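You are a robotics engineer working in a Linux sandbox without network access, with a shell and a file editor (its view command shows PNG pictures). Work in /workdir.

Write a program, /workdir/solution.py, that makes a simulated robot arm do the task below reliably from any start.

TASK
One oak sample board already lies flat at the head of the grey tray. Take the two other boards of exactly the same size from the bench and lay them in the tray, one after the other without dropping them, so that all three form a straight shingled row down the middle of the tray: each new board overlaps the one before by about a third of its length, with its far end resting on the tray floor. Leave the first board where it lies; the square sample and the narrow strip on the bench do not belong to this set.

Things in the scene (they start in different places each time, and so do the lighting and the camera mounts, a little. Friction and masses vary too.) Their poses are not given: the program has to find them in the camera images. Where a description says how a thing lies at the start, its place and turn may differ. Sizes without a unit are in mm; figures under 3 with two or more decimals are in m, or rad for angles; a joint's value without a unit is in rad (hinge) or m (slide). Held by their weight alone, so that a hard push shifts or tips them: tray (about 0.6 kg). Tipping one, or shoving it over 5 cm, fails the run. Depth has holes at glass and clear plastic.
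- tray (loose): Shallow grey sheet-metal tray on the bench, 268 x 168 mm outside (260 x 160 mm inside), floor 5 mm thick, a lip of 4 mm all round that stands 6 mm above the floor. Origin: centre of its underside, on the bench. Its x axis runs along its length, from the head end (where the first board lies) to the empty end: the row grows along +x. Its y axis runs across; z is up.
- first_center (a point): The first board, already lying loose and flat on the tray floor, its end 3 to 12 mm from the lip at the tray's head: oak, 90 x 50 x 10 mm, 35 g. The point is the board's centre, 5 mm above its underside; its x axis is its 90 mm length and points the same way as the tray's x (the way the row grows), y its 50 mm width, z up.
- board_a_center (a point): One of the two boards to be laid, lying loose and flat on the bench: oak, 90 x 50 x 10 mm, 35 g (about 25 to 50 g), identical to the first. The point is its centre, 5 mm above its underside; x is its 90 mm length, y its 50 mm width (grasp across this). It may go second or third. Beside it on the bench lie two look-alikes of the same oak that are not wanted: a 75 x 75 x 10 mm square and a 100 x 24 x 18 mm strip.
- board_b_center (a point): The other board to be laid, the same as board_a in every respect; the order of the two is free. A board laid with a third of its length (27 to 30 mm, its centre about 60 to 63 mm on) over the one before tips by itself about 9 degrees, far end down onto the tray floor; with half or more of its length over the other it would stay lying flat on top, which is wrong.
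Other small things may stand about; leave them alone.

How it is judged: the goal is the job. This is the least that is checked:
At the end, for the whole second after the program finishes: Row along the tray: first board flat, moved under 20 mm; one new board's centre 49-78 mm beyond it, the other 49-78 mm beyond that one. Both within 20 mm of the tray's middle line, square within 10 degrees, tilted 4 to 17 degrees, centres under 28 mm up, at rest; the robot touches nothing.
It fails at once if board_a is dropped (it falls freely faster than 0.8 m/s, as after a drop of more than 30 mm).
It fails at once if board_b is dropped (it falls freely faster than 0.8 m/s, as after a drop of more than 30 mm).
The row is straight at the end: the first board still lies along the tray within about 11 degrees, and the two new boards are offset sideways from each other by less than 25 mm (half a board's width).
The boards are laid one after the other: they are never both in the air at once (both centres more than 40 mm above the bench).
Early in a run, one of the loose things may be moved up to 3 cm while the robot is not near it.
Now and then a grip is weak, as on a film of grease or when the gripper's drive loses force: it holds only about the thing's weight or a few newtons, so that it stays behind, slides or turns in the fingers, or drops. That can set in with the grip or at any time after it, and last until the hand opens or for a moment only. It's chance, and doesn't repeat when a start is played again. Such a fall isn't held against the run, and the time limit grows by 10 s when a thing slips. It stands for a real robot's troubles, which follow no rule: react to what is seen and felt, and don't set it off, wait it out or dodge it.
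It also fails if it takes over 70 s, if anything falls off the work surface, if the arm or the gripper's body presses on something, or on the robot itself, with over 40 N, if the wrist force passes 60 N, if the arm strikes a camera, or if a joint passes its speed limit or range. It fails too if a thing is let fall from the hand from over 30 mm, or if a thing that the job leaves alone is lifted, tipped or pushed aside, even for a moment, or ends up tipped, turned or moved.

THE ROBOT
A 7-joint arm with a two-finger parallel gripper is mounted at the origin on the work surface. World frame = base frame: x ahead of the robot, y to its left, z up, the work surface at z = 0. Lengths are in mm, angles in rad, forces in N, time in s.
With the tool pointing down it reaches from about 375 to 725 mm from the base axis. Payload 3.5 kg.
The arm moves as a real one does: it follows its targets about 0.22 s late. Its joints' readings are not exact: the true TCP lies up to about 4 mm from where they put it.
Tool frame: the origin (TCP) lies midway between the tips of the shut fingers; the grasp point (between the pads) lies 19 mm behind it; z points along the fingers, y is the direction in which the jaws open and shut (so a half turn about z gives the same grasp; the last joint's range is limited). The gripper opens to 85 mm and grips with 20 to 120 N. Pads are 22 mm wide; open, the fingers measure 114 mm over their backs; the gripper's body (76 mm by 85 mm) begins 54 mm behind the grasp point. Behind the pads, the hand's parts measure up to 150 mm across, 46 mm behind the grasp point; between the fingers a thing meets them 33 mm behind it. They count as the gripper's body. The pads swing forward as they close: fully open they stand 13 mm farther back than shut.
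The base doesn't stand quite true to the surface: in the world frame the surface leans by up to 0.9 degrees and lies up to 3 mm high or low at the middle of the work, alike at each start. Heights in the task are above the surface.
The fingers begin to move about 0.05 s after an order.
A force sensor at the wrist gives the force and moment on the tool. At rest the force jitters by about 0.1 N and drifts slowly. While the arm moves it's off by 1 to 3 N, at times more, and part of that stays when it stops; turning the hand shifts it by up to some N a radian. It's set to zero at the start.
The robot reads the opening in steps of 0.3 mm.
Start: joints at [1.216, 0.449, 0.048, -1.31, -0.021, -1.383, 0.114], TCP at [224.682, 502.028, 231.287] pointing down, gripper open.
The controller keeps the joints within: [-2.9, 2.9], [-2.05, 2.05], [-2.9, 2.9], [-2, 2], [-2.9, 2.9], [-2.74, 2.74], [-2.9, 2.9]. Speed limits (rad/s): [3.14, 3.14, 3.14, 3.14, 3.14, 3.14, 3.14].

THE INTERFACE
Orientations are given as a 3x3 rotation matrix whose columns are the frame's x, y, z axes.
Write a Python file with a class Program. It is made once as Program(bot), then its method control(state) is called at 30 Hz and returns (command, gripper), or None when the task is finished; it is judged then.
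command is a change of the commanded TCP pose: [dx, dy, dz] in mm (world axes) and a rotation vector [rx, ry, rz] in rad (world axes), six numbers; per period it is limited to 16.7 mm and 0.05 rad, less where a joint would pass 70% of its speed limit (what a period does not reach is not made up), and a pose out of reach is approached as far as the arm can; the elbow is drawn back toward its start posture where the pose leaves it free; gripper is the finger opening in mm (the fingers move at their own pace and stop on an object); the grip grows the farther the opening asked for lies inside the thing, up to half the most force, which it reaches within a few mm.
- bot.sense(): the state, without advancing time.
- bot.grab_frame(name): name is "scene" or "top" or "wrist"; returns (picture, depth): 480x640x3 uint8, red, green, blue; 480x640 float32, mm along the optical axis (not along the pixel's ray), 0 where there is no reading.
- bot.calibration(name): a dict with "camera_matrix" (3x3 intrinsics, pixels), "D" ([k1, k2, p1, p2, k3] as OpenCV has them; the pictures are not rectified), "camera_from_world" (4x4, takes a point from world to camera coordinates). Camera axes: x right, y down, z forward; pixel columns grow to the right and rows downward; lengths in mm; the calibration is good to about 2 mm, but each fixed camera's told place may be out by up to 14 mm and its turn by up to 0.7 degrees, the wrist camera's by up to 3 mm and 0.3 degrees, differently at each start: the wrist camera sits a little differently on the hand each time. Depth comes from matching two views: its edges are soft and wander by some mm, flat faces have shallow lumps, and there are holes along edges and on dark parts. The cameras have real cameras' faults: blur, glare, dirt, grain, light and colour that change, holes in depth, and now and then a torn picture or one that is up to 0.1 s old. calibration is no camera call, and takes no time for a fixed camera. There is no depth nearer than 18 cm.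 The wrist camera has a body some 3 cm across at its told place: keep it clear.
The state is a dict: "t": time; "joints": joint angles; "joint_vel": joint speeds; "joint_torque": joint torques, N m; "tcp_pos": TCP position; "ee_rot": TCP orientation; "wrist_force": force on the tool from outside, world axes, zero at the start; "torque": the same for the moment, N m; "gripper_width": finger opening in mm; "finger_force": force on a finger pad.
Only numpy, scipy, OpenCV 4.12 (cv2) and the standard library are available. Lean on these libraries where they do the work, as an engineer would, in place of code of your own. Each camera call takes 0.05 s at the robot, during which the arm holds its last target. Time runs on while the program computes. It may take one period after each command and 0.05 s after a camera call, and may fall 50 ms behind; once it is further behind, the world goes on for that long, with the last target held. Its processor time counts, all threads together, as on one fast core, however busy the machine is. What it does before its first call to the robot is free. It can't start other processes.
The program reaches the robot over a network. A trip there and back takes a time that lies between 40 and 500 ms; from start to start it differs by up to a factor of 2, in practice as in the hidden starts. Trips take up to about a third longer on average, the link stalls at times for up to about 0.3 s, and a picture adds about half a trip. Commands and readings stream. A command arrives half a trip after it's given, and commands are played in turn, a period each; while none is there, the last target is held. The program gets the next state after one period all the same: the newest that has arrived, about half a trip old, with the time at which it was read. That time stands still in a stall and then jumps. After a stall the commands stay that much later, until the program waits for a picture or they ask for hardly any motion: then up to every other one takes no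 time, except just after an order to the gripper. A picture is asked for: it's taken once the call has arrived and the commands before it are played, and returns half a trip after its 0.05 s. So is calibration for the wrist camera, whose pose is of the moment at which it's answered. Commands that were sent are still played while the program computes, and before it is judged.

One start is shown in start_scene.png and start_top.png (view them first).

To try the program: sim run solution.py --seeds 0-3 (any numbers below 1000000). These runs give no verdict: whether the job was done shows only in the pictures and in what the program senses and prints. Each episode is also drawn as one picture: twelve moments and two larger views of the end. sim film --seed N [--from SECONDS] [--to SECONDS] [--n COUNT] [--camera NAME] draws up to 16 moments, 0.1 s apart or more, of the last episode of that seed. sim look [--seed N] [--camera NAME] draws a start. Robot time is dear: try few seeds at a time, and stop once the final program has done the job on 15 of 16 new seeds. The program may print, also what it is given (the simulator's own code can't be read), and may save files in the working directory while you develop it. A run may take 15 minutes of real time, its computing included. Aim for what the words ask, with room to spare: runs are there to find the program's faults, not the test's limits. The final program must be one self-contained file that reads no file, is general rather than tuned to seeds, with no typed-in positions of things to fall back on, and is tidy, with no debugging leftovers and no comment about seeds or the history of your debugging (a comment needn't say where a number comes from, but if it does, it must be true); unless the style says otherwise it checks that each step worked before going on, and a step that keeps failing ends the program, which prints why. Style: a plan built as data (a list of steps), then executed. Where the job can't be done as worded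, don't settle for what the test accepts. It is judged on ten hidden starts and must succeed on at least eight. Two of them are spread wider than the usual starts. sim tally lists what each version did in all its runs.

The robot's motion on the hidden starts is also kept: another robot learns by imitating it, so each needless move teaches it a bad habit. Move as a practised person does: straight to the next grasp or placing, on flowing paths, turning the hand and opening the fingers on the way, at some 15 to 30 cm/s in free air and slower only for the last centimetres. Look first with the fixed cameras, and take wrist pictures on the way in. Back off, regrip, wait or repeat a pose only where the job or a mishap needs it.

View /workdir/start_scene.png

View /workdir/start_top.png

```bash
cd /workdir; ls -la; sim --help; sim run --help; sim look --help; sim film --help; nproc; python3 -c "import scipy,cv2;print(scipy.__version__,cv2.__version__)"; python3 -c "import matplotlib"
```

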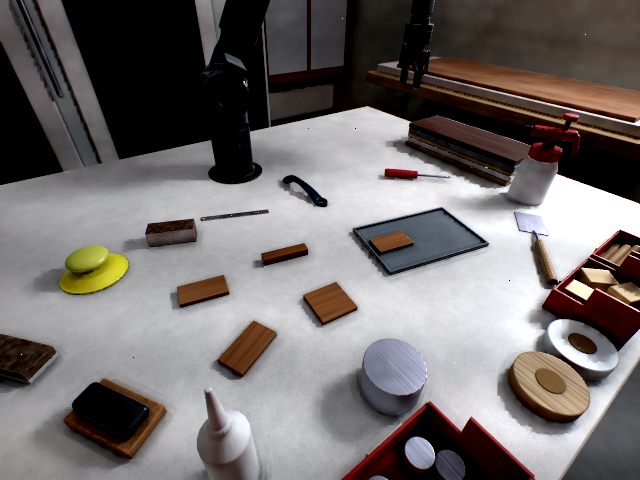

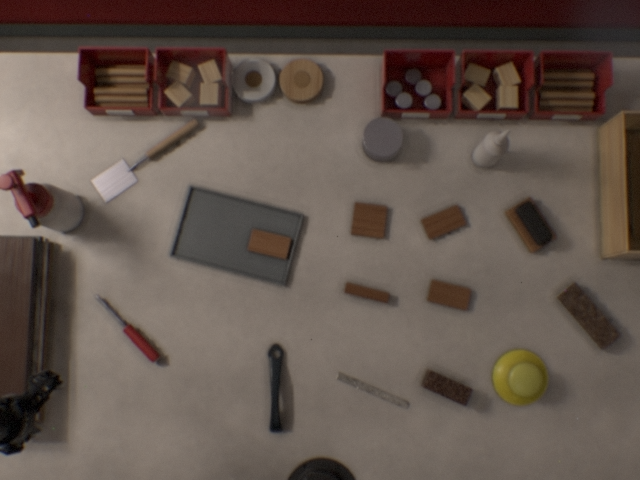

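```text
total 712
drwxr-xr-x  3 agent agent   4096 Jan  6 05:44 .
drwxr-xr-x 23 root  root    4096 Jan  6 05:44 ..
drwxr-xr-x  2 agent agent   4096 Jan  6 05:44 pics
-rw-r--r--  1 agent agent 347015 Jan  1  1970 start_scene.png
-rw-r--r--  1 agent agent 367942 Jan  1  1970 start_top.png
usage: sim [-h] {run,look,film,tally} ...

positional arguments:
  {run,look,film,tally}

options:
  -h, --help            show this help message and exit
usage: sim run [-h] [--seeds SEEDS] [--film] program

positional arguments:
  program

options:
  -h, --help     show this help message and exit
  --seeds SEEDS
  --film
usage: sim look [-h] [--seed SEED] [--camera CAMERA]

options:
  -h, --help       show this help message and exit
  --seed SEED
  --camera CAMERA
usage: sim film [-h] [--seed SEED] [--from START] [--to STOP] [--n N]
                [--camera CAMERA]

options:
  -h, --help       show this help message and exit
  --seed SEED
  --from START
  --to STOP
  --n N
  --camera CAMERA
4
1.16.1 4.12.0
Traceback (most recent call last):
  File "<string>", line 1, in <module>
    import matplotlib
ModuleNotFoundError: No module named 'matplotlib'
```

```bash
cd /workdir; mkdir -p dev; cat > dev/probe.py <<'E'
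import numpy as np, pickle, time, os
class Program:
    def __init__(s,bot):
        s.bot=bot
    def control(s,st):
        d={'st':st}
        print(st)
        for n in ['top','scene','wrist']:
            d[n]=s.bot.grab_frame(n); print(n,s.bot.sense()['t'])
            d[n+'_c']=s.bot.calibration(n); print(d[n+'_c'],s.bot.sense()['t'])
        k=len([f for f in os.listdir('/workdir/dev') if f.startswith('p_')])
        pickle.dump(d,open('/workdir/dev/p_%d_%d.pkl'%(k,int(d['top'][0].sum())%1000),'wb'))
        return None
E
sim run dev/probe.py --seeds 0-5 | head -150; ls dev pics
```

```text
seed 0: ran (1.85 s)
  peaks (forces smoothed over 0.04 s; joint_speed as a share of its limit): {'wrist_N': 0.01, 'joint_speed': 0.0}
  printed:
    {'t': 0.0, 'joints': array([ 1.21441193,  0.44893928,  0.05050551, -1.31236844, -0.01753513,
           -1.38291245,  0.11437246]), 'joint_vel': array([-0.00103995, -0.0005671 , -0.00068594,  0.00015824,  0.00019607,
            0.00125004,  0.00012768]), 'joint_torque': array([ 7.00006611e-02, -3.98048838e+01, -1.97445550e+00,  1.40345641e+01,
           -1.26483803e+00, -1.09823220e-01,  1.73829214e-02]), 'tcp_pos': array([223.19749278, 501.76648659, 230.05254467]), 'ee_rot': array([[ 4.09525171e-01,  9.12284543e-01, -5.10362392e-03],
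           [ 9.12295094e-01, -4.09533076e-01, -5.66269587e-04],
           [-2.60670179e-03, -4.42410942e-03, -9.99986816e-01]]), 'wrist_force': array([0., 0., 0.]), 'torque': array([-0.00136158, -0.00088072, -0.00204803]), 'finger_force': 0.0, 'gripper_width': 85.36500000000001}
    top 0.1167
    {'camera_matrix': array([[608.4       ,   0.        , 325.63333333],
           [  0.        , 608.4       , 259.5       ],
           [  0.        ,   0.        ,   1.        ]]), 'D': array([-0.0055,  0.    ,  0.    ,  0.    ,  0.    ]), 'camera_from_world': array([[-1.30431422e-02, -9.99850253e-01,  1.13731073e-02,
            -2.57341361e+01],
           [-9.97351230e-01,  1.21948954e-02, -7.17064060e-02,
             5.08242282e+02],
           [ 7.15569743e-02, -1.22782594e-02, -9.97360940e-01,
             1.30896366e+03],
           [ 0.00000000e+00,  0.00000000e+00,  0.00000000e+00,
             1.00000000e+00]])} 0.1167
    scene 0.2583
    {'camera_matrix': array([[336.71111111,   0.        , 319.5       ],
           [  0.        , 336.71111111, 239.5       ],
           [  0.        ,   0.        ,   1.        ]]), 'D': array([ 0.003 , -0.0001,  0.    ,  0.    ,  0.    ]), 'camera_from_world': array([[ 6.42944676e-01,  7.65904810e-01, -3.45901805e-03,
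            -2.98939011e+02],
           [ 4.88707794e-01, -4.13718515e-01, -7.68115670e-01,
            -2.14877333e+02],
           [-5.89734546e-01,  4.92165432e-01, -6.40301767e-01,
             1.05405595e+03],
           [ 0.00000000e+00,  0.00000000e+00,  0.00000000e+00,
             1.00000000e+00]])} 0.2583
    wrist 0.4333
    {'camera_matrix': array([[388.57,   0.  , 314.81],
           [  0.  , 388.52, 244.15],
           [  0.  ,   0.  ,   1.  ]]), 'D': array([-0.04981,  0.05189, -0.00034,  0.00079, -0.01515]), 'camera_from_world': array([[ 9.12550969e-01, -4.08941377e-01, -4.20467294e-03,
             1.54477358e+01],
           [-3.88674512e-01, -8.70431963e-01,  3.02126332e-01,
             4.84967900e+02],
           [-1.27211840e-01, -2.74071428e-01, -9.53258622e-01,
             5.44714069e+02],
           [ 0.00000000e+00,  0.00000000e+00,  0.00000000e+00,
             1.00000000e+00]])} 0.5083
seed 1: ran (1.76 s)
  peaks (forces smoothed over 0.04 s; joint_speed as a share of its limit): {'wrist_N': 0.01, 'joint_speed': 0.0}
  printed:
    {'t': 0.0, 'joints': array([ 1.21441706,  0.44894399,  0.05049835, -1.31237355, -0.01753368,
           -1.38289887,  0.11436231]), 'joint_vel': array([-0.00092846, -0.00028394,  0.00076874,  0.00081784,  0.00029178,
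            0.00067129,  0.00034612]), 'joint_torque': array([ 7.21007762e-02, -3.97892569e+01, -1.96694310e+00,  1.40531661e+01,
           -1.25091783e+00, -1.03821414e-01,  1.71382469e-02]), 'tcp_pos': array([223.19824692, 501.76805926, 230.04835074]), 'ee_rot': array([[ 4.09517324e-01,  9.12288079e-01, -5.10116287e-03],
           [ 9.12298628e-01, -4.09525209e-01, -5.63246261e-04],
           [-2.60289764e-03, -4.42312478e-03, -9.99986830e-01]]), 'wrist_force': array([0., 0., 0.]), 'torque': array([ 0.00202101, -0.00462398,  0.00136805]), 'finger_force': 0.0, 'gripper_width': 85.36500000000001}
    top 0.1
    {'camera_matrix': array([[608.4       ,   0.        , 325.63333333],
           [  0.        , 608.4       , 259.5       ],
           [  0.        ,   0.        ,   1.        ]]), 'D': array([-0.0055,  0.    ,  0.    ,  0.    ,  0.    ]), 'camera_from_world': array([[-1.98631360e-02, -9.99800299e-01,  2.19496196e-03,
             2.56692421e+00],
           [-9.96532921e-01,  1.96207185e-02, -8.08527356e-02,
             4.93894659e+02],
           [ 8.07935225e-02, -3.79334073e-03, -9.96723641e-01,
             1.32120228e+03],
           [ 0.00000000e+00,  0.00000000e+00,  0.00000000e+00,
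             1.00000000e+00]])} 0.1
    scene 0.225
    {'camera_matrix': array([[336.71111111,   0.        , 319.5       ],
           [  0.        , 336.71111111, 239.5       ],
           [  0.        ,   0.        ,   1.        ]]), 'D': array([ 0.003 , -0.0001,  0.    ,  0.    ,  0.    ]), 'camera_from_world': array([[ 6.64979517e-01,  7.46851709e-01,  3.84268665e-03,
            -3.19508318e+02],
           [ 4.50437103e-01, -3.96944126e-01, -7.99713559e-01,
            -2.04523480e+02],
           [-5.95742107e-01,  5.33524025e-01, -6.00369434e-01,
             1.04157224e+03],
           [ 0.00000000e+00,  0.00000000e+00,  0.00000000e+00,
             1.00000000e+00]])} 0.225
    wrist 0.3667
    {'camera_matrix': array([[388.57,   0.  , 314.81],
           [  0.  , 388.52, 244.15],
           [  0.  ,   0.  ,   1.  ]]), 'D': array([-0.04981,  0.05189, -0.00034,  0.00079, -0.01515]), 'camera_from_world': array([[ 9.12550953e-01, -4.08941413e-01, -4.20453230e-03,
             1.54468421e+01],
           [-3.88674472e-01, -8.70431686e-01,  3.02127184e-01,
             4.84967445e+02],
           [-1.27212076e-01, -2.74072256e-01, -9.53258352e-01,
             5.44714644e+02],
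           [ 0.00000000e+00,  0.00000000e+00,  0.00000000e+00,
             1.00000000e+00]])} 0.4333
seed 2: ran (1.99 s)
  peaks (forces smoothed over 0.04 s; joint_speed as a share of its limit): {'wrist_N': 0.01, 'joint_speed': 0.0}
  printed:
    {'t': 0.0, 'joints': array([ 1.21442397,  0.44894416,  0.05050165, -1.31236892, -0.01753926,
           -1.38289475,  0.11436573]), 'joint_vel': array([ 1.97798796e-04,  2.02722287e-05,  4.02445226e-04, -3.97617937e-04,
            1.97652443e-04,  2.82246999e-04,  1.10432592e-04]), 'joint_torque': array([ 6.97187467e-02, -3.98036006e+01, -1.99029867e+00,  1.40343936e+01,
           -1.26055689e+00, -1.08762648e-01,  4.80011347e-04]), 'tcp_pos': array([223.19601824, 501.77295984, 230.05008327]), 'ee_rot': array([[ 4.09510590e-01,  9.12291138e-01, -5.09466648e-03],
           [ 9.12301676e-01, -4.09518427e-01, -5.56285667e-04],
           [-2.59385429e-03, -4.42006790e-03, -9.99986867e-01]]), 'wrist_force': array([0., 0., 0.]), 'torque': array([ 0.00050899,  0.00265541, -0.00144623]), 'finger_force': 0.0, 'gripper_width': 85.36500000000001}
    top 0.225
    {'camera_matrix': array([[608.4       ,   0.        , 325.63333333],
           [  0.        , 608.4       , 259.5       ],
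           [  0.        ,   0.        ,   1.        ]]), 'D': array([-0.0055,  0.    ,  0.    ,  0.    ,  0.    ]), 'camera_from_world': array([[ 1.32929650e-02, -9.99429223e-01,  3.10568141e-02,
            -3.67880390e+01],
           [-9.96652730e-01, -1.57488483e-02, -8.02203782e-02,
             5.12724793e+02],
           [ 8.06636993e-02, -2.98864919e-02, -9.96293212e-01,
             1.33358862e+03],
           [ 0.00000000e+00,  0.00000000e+00,  0.00000000e+00,
             1.00000000e+00]])} 0.225
    scene 0.3833
    {'camera_matrix': array([[336.71111111,   0.        , 319.5       ],
           [  0.        , 336.71111111, 239.5       ],
           [  0.        ,   0.        ,   1.        ]]), 'D': array([ 0.003 , -0.0001,  0.    ,  0.    ,  0.    ]), 'camera_from_world': array([[ 6.26839357e-01,  7.78854388e-01, -2.14070917e-02,
            -2.90719737e+02],
           [ 4.87502753e-01, -4.13489430e-01, -7.69004263e-01,
            -2.33420190e+02],
           [-6.07793951e-01,  4.71606122e-01, -6.38885107e-01,
             1.05225298e+03],
           [ 0.00000000e+00,  0.00000000e+00,  0.00000000e+00,
             1.00000000e+00]])} 0.3833
    wrist 0.5583
    {'camera_matrix': array([[388.57,   0.  , 314.81],
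           [  0.  , 388.52, 244.15],
           [  0.  ,   0.  ,   1.  ]]), 'D': array([-0.04981,  0.05189, -0.00034,  0.00079, -0.01515]), 'camera_from_world': array([[ 9.12551377e-01, -4.08940465e-01, -4.20474843e-03,
             1.54476249e+01],
           [-3.88673592e-01, -8.70432296e-01,  3.02126559e-01,
             4.84967152e+02],
           [-1.27211724e-01, -2.74071733e-01, -9.53258550e-01,
             5.44714645e+02],
           [ 0.00000000e+00,  0.00000000e+00,  0.00000000e+00,
             1.00000000e+00]])} 0.6583
seed 3: ran (1.87 s)
  peaks (forces smoothed over 0.04 s; joint_speed as a share of its limit): {'wrist_N': 0.01, 'joint_speed': 0.0}
  printed:
    {'t': 0.0, 'joints': array([ 1.21441899,  0.44894324,  0.05049652, -1.3123695 , -0.01752676,
           -1.38290157,  0.11436735]), 'joint_vel': array([-2.00193515e-04,  1.70752295e-04, -2.04947767e-04, -2.20093821e-04,
           -1.71743165e-04, -3.71380661e-04,  1.10022658e-05]), 'joint_torque': array([ 8.55840737e-02, -3.97969274e+01, -1.98214006e+00,  1.40201224e+01,
           -1.26096316e+00, -9.96924315e-02,  2.03996376e-02]), 'tcp_pos': array([223.19623113, 501.76927539, 230.04993889]), 'ee_rot': array([[ 4.09522910e-01,  9.12285543e-01, -5.10621138e-03],
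           [ 9.12296124e-01, -4.09530791e-01, -5.59491502e-04],
           [-2.60156679e-03, -4.42925226e-03, -9.99986807e-01]]), 'wrist_force': array([0., 0., 0.]), 'torque': array([-0.00134507, -0.00186989, -0.00285939]), 'finger_force': 0.0, 'gripper_width': 85.36500000000001}
    top 0.125
    {'camera_matrix': array([[608.4       ,   0.        , 325.63333333],
           [  0.        , 608.4       , 259.5       ],
           [  0.        ,   0.        ,   1.        ]]), 'D': array([-0.0055,  0.    ,  0.    ,  0.    ,  0.    ]), 'camera_from_world': array([[ 2.37114870e-02, -9.99690516e-01,  7.52580638e-03,
            -2.53189985e+01],
           [-9.98460364e-01, -2.40585720e-02, -4.99808616e-02,
             4.83749797e+02],
           [ 5.01464535e-02, -6.32909883e-03, -9.98721821e-01,
             1.34766918e+03],
           [ 0.00000000e+00,  0.00000000e+00,  0.00000000e+00,
             1.00000000e+00]])} 0.125
    scene 0.2833
    {'camera_matrix': array([[336.71111111,   0.        , 319.5       ],
           [  0.        , 336.71111111, 239.5       ],
           [  0.        ,   0.        ,   1.        ]]), 'D': array([ 0.003 , -0.0001,  0.    ,  0.    ,  0.    ]), 'camera_from_world': array([[ 6.34533636e-01,  7.72778922e-01, -1.34090167e-02,
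dev:
p_0_543.pkl
p_1_785.pkl
p_2_37.pkl
p_3_832.pkl
p_4_396.pkl
p_5_490.pkl
probe.py

pics:
```

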